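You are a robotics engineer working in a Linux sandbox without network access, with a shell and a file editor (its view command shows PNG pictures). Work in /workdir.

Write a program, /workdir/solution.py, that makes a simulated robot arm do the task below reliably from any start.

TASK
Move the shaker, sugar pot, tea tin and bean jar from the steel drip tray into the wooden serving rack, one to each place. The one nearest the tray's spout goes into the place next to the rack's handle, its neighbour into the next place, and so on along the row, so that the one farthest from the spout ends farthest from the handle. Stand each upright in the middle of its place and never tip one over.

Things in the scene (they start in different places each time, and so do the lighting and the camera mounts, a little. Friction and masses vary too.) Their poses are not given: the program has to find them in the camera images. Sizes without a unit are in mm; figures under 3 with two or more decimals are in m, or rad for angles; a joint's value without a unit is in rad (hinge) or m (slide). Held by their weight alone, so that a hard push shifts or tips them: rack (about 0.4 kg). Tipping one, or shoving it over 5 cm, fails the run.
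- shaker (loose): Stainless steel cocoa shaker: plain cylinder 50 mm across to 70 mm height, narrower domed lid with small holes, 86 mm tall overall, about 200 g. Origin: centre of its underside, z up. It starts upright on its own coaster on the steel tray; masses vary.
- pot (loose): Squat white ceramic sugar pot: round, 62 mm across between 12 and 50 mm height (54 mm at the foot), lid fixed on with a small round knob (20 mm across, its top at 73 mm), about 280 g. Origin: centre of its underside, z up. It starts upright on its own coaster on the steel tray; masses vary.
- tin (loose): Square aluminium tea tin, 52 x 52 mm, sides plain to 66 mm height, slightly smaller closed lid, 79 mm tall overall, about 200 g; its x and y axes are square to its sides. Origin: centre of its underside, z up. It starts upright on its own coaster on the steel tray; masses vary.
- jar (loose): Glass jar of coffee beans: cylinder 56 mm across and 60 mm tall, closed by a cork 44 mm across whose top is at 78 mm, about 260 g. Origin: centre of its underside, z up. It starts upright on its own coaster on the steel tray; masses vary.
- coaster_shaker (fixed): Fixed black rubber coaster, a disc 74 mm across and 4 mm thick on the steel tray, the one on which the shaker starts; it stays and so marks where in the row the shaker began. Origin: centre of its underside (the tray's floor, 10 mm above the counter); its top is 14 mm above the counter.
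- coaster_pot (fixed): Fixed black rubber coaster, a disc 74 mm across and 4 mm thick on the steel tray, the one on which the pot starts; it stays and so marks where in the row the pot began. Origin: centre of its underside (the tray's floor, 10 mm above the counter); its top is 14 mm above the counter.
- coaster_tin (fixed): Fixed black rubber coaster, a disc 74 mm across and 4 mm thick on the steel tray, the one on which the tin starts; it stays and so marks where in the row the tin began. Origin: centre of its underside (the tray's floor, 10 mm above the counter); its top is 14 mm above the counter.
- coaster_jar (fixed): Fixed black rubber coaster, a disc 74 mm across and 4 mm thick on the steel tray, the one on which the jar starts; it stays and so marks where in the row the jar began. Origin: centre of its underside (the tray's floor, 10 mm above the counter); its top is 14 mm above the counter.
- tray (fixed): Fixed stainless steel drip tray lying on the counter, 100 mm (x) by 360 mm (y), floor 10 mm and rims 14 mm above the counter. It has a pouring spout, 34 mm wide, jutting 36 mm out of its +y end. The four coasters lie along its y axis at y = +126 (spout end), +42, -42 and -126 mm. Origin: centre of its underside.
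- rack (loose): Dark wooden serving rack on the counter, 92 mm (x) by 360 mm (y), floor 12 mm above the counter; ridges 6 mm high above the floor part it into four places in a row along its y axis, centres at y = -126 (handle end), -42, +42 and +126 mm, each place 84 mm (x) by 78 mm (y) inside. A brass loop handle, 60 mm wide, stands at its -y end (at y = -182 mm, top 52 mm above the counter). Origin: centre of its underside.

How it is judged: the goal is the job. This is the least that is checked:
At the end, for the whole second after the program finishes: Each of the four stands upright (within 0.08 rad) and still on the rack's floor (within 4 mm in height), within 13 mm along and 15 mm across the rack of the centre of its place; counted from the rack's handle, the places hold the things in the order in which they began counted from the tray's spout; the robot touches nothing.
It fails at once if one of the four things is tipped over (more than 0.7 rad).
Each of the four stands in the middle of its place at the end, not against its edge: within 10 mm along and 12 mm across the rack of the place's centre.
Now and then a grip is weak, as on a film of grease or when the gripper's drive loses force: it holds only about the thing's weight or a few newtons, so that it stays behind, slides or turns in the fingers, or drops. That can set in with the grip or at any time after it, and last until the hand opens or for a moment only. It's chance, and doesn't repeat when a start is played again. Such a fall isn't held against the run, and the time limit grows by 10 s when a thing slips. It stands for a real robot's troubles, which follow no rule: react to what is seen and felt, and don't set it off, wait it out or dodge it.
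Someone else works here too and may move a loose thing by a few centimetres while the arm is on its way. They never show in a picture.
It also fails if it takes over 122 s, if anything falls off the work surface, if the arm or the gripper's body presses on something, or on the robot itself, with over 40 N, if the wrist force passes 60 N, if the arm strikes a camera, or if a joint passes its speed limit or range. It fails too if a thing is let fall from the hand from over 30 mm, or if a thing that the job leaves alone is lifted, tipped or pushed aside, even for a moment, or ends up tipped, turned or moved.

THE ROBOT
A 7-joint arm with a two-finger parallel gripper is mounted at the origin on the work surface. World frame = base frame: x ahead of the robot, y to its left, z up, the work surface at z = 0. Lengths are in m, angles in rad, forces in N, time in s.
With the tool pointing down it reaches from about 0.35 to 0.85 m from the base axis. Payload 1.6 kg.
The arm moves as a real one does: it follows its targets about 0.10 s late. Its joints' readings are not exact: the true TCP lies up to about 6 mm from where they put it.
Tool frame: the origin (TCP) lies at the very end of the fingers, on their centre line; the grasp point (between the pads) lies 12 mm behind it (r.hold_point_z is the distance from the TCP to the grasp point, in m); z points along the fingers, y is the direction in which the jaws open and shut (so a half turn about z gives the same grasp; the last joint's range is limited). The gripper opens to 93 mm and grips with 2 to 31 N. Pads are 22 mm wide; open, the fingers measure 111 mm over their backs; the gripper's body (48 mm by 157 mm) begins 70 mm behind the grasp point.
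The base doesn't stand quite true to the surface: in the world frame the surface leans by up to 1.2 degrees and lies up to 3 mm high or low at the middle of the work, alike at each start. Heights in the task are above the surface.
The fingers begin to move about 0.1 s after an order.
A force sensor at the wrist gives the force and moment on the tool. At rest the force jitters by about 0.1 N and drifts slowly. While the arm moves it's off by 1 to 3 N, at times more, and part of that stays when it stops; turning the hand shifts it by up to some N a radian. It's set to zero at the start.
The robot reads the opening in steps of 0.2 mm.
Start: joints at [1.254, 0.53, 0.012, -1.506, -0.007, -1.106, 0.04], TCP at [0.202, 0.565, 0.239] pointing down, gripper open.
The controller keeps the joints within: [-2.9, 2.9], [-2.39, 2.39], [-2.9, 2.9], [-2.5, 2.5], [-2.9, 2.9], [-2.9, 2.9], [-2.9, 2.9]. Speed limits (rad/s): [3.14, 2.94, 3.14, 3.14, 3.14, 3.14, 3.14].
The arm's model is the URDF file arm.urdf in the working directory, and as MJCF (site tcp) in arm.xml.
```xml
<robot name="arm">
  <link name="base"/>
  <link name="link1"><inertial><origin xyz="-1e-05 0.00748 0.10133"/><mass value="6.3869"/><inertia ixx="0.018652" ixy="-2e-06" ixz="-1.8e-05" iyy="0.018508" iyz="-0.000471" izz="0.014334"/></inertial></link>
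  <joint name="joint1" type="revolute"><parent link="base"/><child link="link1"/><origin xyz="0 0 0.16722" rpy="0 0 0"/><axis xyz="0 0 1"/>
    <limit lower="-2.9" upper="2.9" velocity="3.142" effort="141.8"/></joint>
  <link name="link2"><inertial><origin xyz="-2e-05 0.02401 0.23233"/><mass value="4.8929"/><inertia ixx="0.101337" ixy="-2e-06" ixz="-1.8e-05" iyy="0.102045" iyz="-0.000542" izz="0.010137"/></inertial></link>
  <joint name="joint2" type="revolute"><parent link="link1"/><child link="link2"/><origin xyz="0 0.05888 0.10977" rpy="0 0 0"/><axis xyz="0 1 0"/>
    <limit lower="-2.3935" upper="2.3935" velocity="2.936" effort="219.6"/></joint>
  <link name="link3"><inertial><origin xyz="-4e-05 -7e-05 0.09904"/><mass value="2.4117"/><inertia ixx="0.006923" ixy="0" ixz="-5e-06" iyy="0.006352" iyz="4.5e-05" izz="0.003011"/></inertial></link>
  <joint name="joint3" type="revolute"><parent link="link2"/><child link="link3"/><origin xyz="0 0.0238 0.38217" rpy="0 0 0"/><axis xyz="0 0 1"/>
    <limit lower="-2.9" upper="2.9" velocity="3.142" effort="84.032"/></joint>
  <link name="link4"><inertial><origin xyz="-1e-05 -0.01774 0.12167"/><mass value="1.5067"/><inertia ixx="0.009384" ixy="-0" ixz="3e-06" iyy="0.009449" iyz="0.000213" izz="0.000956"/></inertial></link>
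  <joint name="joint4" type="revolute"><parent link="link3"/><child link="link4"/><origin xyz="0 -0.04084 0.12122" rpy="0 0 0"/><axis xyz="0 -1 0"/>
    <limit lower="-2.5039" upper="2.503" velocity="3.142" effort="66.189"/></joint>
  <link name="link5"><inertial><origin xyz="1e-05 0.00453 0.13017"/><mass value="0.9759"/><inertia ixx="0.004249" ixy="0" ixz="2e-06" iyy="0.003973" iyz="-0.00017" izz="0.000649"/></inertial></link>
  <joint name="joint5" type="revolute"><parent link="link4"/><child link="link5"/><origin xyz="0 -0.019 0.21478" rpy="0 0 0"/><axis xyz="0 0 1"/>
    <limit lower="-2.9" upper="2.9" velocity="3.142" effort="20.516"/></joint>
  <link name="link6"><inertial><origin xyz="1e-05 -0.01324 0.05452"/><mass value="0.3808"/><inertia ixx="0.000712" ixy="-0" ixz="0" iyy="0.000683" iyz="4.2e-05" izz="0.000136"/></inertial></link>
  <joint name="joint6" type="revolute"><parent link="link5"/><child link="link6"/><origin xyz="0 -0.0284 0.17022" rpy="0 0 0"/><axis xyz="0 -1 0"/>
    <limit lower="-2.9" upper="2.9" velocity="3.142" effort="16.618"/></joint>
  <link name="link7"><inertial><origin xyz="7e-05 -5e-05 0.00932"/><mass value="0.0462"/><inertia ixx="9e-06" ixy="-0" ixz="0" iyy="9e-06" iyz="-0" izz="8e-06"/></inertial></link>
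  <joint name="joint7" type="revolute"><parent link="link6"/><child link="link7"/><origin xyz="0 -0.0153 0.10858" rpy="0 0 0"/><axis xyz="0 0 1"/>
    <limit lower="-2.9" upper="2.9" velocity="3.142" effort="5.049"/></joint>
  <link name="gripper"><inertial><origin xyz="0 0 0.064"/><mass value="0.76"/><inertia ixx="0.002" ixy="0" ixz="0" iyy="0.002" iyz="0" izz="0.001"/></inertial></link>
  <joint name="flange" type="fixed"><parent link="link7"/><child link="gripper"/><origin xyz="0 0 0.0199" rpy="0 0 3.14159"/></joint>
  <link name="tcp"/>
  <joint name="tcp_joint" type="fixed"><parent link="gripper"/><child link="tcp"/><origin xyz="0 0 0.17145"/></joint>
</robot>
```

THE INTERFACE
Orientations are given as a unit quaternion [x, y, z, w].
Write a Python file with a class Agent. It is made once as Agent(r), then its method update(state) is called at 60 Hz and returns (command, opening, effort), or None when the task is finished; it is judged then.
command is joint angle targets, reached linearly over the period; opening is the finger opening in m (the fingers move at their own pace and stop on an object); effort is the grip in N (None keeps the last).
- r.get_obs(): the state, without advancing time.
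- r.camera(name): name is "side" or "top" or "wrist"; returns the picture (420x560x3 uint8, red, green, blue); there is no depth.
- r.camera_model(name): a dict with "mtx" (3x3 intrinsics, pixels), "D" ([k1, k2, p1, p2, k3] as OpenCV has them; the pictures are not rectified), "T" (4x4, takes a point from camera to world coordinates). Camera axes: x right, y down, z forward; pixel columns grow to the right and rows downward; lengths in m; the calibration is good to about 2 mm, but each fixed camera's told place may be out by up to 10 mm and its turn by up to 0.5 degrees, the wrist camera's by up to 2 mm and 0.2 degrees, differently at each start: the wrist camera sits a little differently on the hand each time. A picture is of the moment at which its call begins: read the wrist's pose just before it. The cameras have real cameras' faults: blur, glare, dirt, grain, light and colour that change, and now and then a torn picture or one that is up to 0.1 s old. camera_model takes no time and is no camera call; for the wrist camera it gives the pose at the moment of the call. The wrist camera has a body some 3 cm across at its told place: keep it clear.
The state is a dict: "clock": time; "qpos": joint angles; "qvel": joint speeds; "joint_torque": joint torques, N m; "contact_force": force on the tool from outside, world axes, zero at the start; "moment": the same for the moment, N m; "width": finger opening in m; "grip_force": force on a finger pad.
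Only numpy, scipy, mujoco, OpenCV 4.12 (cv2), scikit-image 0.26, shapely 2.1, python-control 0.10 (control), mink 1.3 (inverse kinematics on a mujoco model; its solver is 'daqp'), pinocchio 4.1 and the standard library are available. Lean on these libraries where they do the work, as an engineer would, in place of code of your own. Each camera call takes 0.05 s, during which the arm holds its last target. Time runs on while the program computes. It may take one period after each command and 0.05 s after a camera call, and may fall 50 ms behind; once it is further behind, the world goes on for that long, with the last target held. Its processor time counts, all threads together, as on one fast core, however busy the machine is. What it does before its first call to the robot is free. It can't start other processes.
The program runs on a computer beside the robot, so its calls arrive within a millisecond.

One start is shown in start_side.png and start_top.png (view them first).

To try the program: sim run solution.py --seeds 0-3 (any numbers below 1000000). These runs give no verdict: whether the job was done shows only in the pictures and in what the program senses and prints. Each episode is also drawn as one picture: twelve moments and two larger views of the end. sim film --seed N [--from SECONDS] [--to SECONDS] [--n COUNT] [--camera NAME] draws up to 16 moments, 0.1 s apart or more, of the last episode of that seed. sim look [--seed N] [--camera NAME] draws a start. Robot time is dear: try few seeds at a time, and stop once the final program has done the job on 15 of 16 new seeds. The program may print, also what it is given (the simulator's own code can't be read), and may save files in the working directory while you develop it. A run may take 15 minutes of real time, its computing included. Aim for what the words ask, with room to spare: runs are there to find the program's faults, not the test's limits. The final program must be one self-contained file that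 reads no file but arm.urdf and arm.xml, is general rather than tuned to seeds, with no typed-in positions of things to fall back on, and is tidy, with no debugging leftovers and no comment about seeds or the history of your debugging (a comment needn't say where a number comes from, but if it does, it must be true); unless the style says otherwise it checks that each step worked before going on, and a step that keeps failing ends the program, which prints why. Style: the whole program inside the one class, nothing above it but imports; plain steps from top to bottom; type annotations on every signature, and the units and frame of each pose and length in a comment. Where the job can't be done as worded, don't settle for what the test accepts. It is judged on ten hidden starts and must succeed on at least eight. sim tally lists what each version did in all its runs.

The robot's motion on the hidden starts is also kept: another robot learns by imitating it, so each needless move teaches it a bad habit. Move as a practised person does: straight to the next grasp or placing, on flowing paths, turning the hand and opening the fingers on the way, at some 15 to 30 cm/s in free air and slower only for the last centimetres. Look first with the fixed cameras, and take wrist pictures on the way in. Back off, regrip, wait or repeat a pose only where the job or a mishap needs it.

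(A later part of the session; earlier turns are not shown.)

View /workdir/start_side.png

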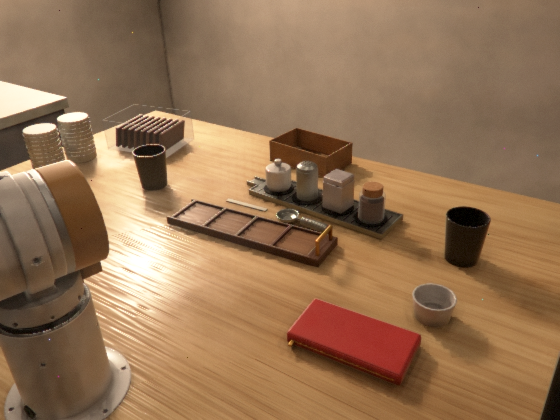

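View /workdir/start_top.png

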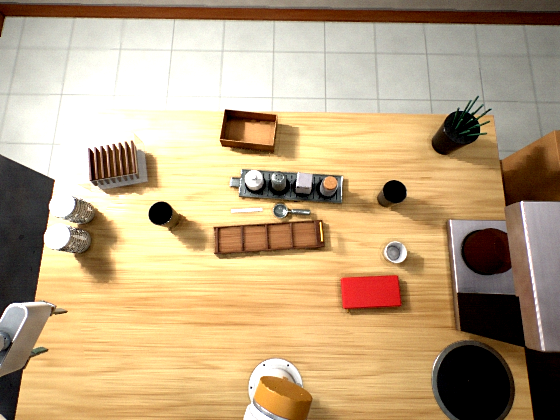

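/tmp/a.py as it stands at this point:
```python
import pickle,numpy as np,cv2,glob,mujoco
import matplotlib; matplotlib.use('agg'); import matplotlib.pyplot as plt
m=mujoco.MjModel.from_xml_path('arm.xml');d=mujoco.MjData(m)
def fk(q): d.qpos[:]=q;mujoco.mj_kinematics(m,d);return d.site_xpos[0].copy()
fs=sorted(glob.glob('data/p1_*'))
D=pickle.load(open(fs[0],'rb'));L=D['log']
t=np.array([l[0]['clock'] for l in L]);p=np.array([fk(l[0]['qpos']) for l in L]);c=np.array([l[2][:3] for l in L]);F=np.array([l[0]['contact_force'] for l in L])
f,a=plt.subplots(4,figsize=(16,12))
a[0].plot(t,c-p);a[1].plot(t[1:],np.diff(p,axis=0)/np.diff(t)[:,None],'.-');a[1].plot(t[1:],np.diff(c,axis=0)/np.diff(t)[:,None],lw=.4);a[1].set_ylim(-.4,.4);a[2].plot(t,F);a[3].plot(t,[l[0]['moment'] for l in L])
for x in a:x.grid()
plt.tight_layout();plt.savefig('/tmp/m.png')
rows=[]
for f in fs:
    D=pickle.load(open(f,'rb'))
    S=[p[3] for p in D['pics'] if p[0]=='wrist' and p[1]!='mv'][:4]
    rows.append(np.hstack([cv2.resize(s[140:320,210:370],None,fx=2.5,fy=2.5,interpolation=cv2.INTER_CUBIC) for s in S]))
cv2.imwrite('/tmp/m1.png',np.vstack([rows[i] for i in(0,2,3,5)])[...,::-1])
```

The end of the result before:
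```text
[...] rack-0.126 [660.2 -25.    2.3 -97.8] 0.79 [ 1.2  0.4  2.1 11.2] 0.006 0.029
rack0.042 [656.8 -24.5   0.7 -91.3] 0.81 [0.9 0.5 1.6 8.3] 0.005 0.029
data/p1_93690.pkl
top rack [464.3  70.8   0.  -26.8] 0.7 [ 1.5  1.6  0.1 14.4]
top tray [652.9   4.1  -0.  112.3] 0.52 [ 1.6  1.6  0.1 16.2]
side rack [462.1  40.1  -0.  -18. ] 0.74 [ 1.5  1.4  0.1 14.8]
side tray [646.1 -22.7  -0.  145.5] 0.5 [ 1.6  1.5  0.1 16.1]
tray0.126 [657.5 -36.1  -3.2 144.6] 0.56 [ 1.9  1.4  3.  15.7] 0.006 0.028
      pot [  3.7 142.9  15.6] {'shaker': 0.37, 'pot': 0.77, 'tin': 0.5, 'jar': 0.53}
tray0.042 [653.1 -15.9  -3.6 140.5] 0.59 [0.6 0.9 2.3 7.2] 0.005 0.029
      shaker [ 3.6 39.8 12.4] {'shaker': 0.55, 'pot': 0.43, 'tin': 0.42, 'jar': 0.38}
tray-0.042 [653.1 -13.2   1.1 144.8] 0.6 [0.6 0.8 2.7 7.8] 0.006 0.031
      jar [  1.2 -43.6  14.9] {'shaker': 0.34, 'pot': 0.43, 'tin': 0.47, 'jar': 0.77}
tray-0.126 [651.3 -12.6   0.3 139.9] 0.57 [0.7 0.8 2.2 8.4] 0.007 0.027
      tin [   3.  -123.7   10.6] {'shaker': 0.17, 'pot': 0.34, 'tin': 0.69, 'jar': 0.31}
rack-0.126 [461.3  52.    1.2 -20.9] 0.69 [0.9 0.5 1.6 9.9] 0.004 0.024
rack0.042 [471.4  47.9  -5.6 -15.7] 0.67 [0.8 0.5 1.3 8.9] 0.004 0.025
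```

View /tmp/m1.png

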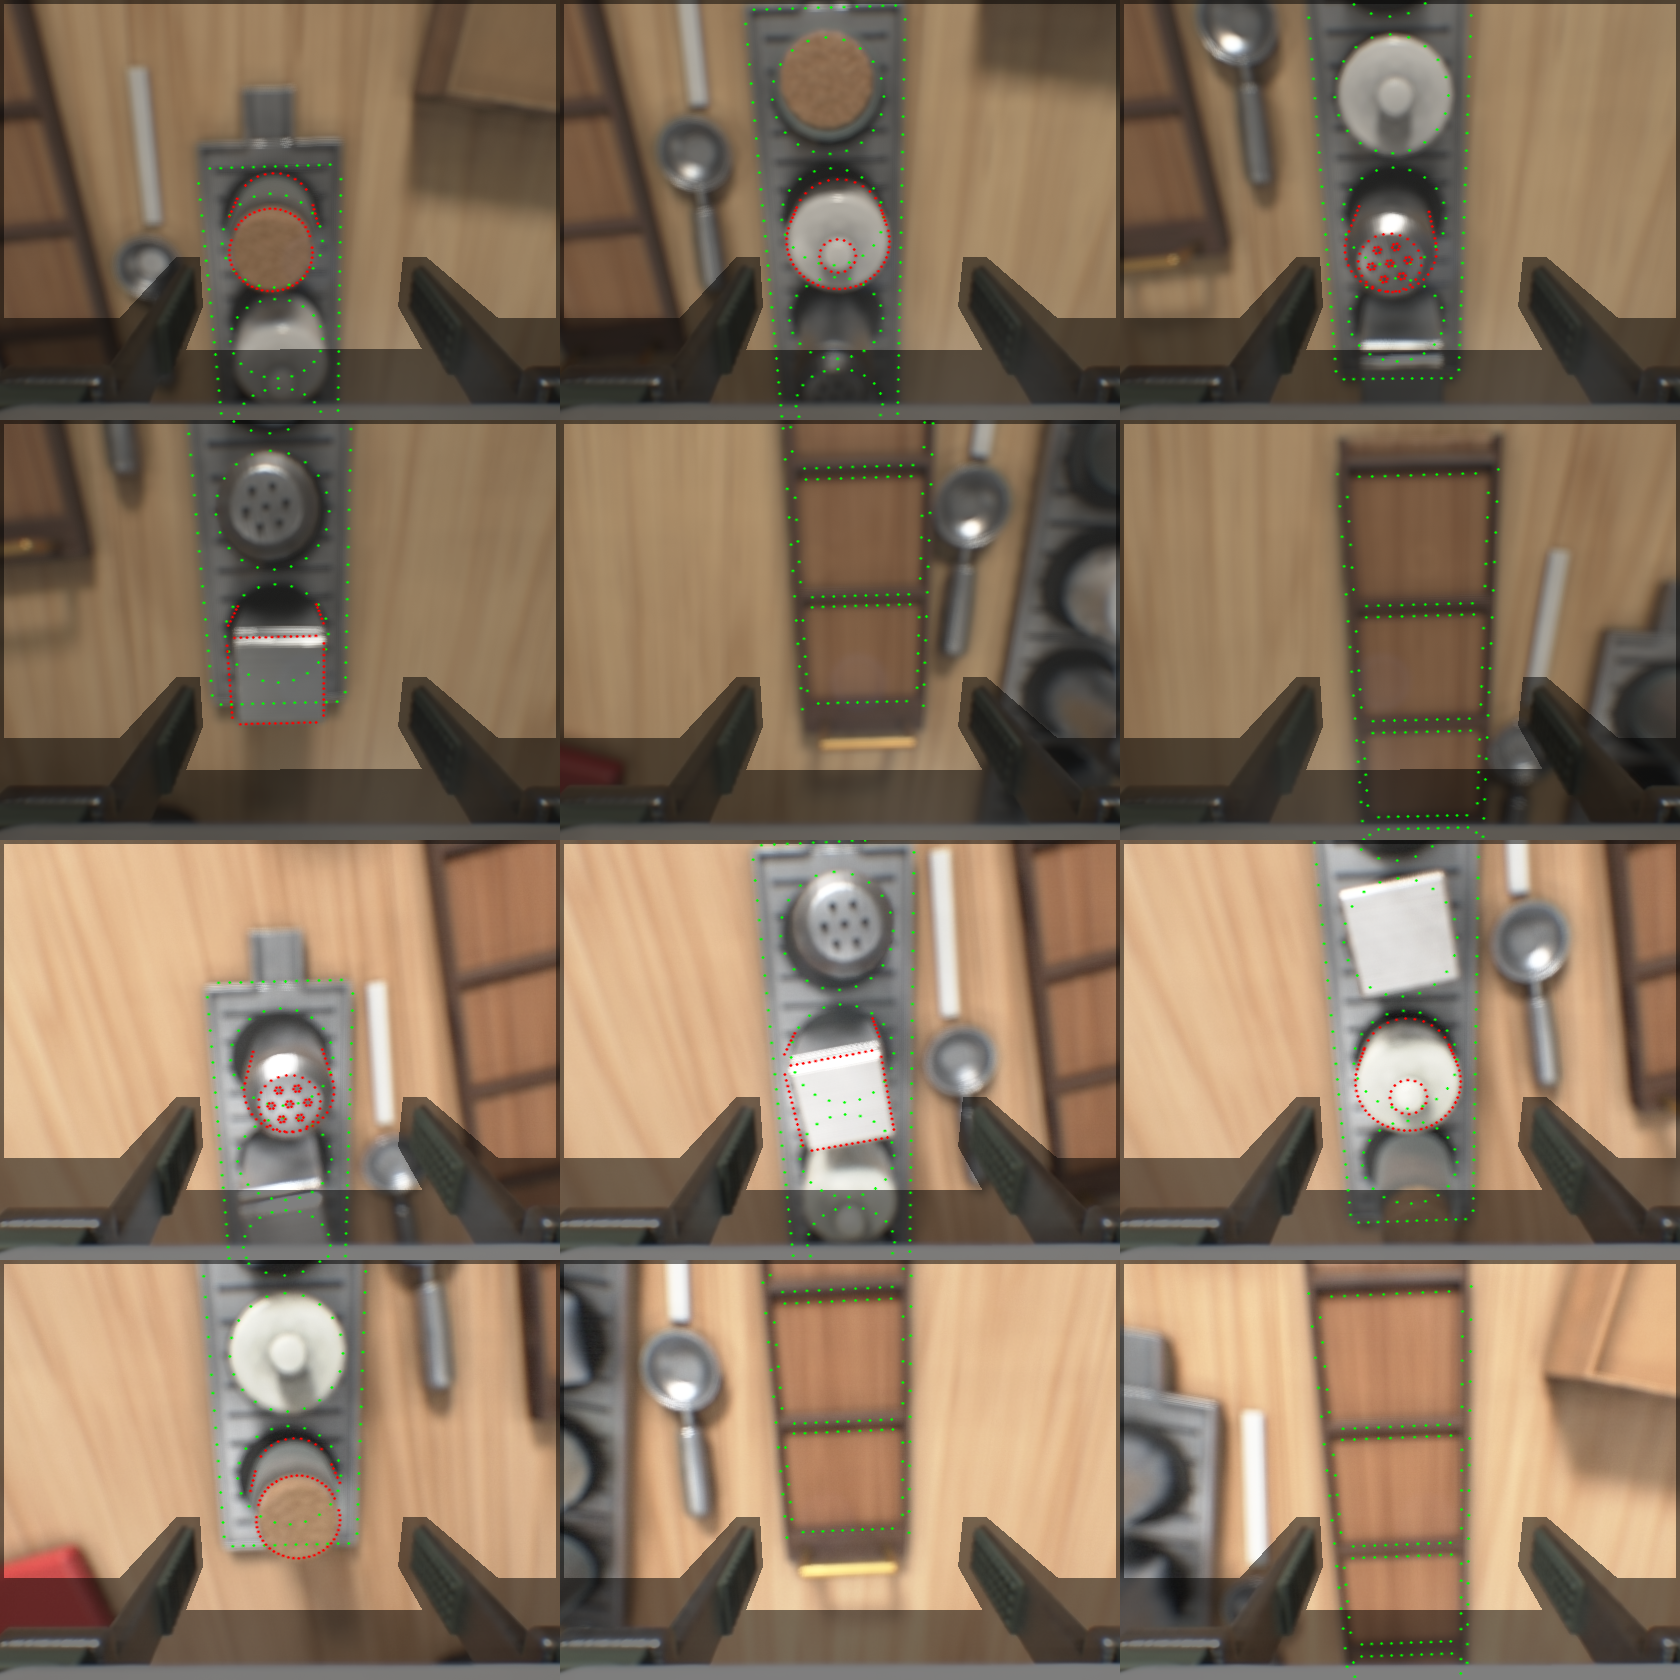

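```bash
cd /workdir; python -c "
import cv2,numpy as np
a=cv2.imread('/tmp/m2.png');b=cv2.imread('/tmp/m0.png')
c=[a[1260:1680,730:990],a[1260:1680,1290:1550],b[420:840,690:950],b[420:840,1290:1550]]
cv2.imwrite('/tmp/m.png',cv2.resize(np.hstack(c),None,fx=1.9,fy=1.9,interpolation=cv2.INTER_CUBIC).astype('f4')*1.7)"
```

View /tmp/m.png

```text
[ WARN:0@0.152] global loadsave.cpp:1063 imwrite_ Unsupported depth image for selected encoder is fallbacked to CV_8U.
```

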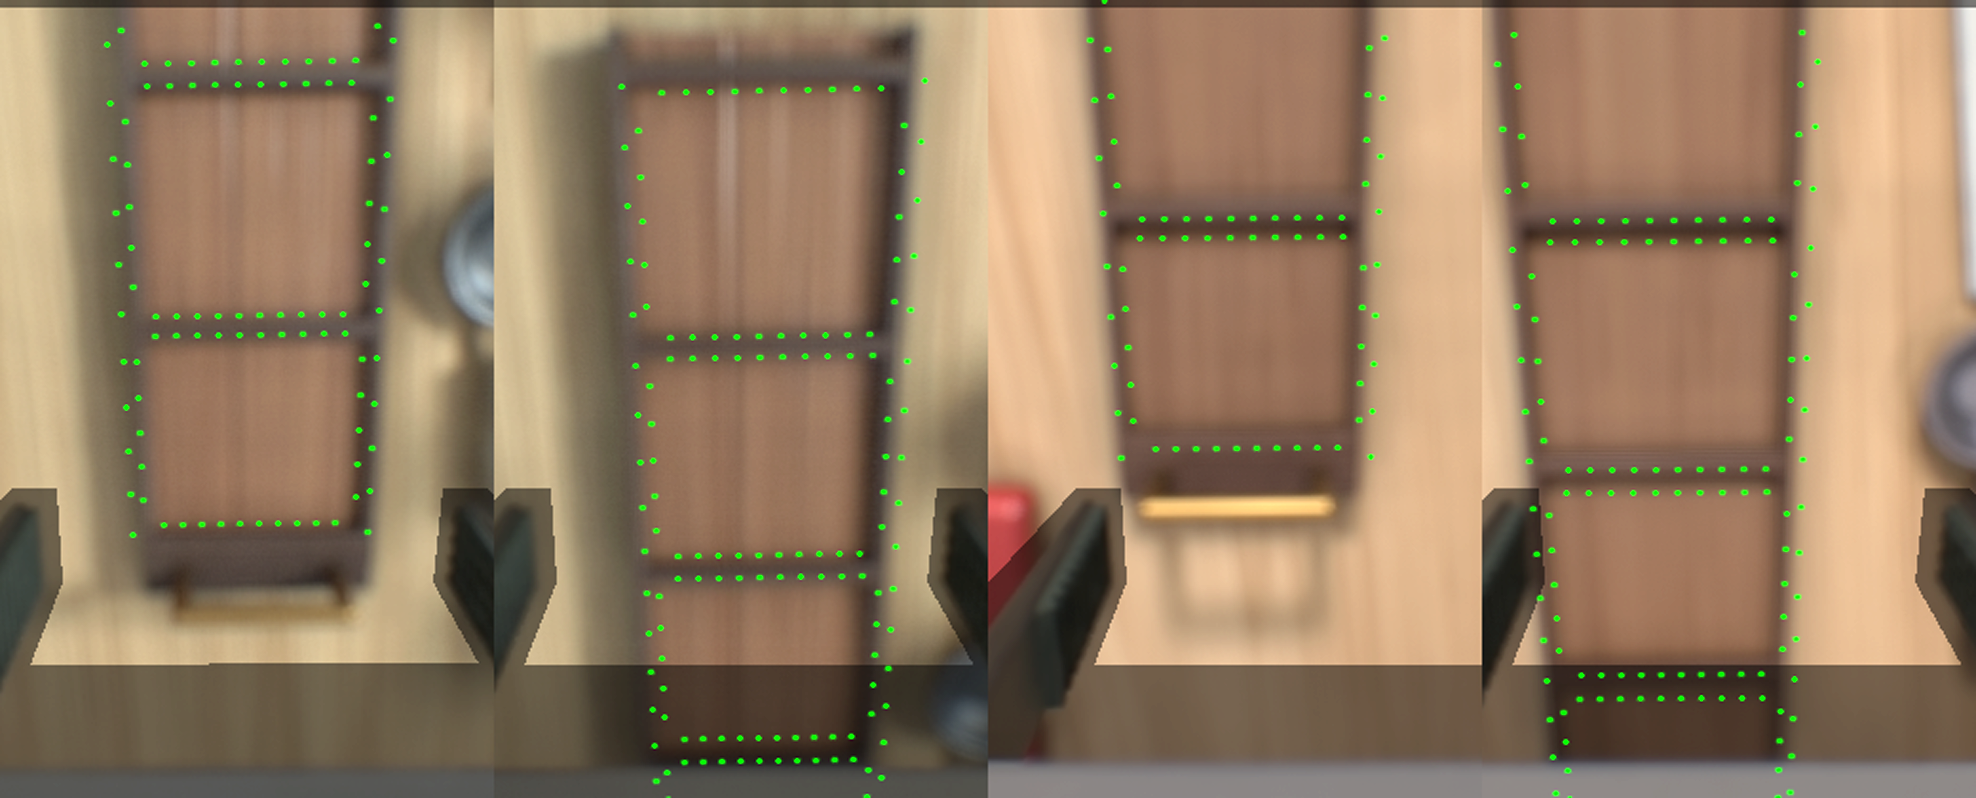

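```bash
cd /workdir; cat > /tmp/a.py <<'E'
import pickle,numpy as np,cv2,glob
rows=[]
for f in sorted(glob.glob('data/p1_*')):
    D=pickle.load(open(f,'rb'))
    S=[p[3] for p in D['pics'] if p[0]=='wrist' and p[1]!='mv']
    r=[]
    for im in (S[5][:,160:400],S[0][:,160:400],cv2.resize(D['pics'][1][3][150:300,140:420],(420,240)).transpose(1,0,2)):
        L=cv2.GaussianBlur(np.log(im+10.),(0,0),1.2)
        for w in((1,0,-1),(1,0,-.7)):
            c=L@w;r.append(np.clip((c-np.median(c))*300+160,0,255))
    rows.append(np.hstack(r))
cv2.imwrite('/tmp/m.png',np.vstack([rows[i] for i in(0,1,3,5)]).astype('u1'))
E
python /tmp/a.py
```

View /tmp/m.png

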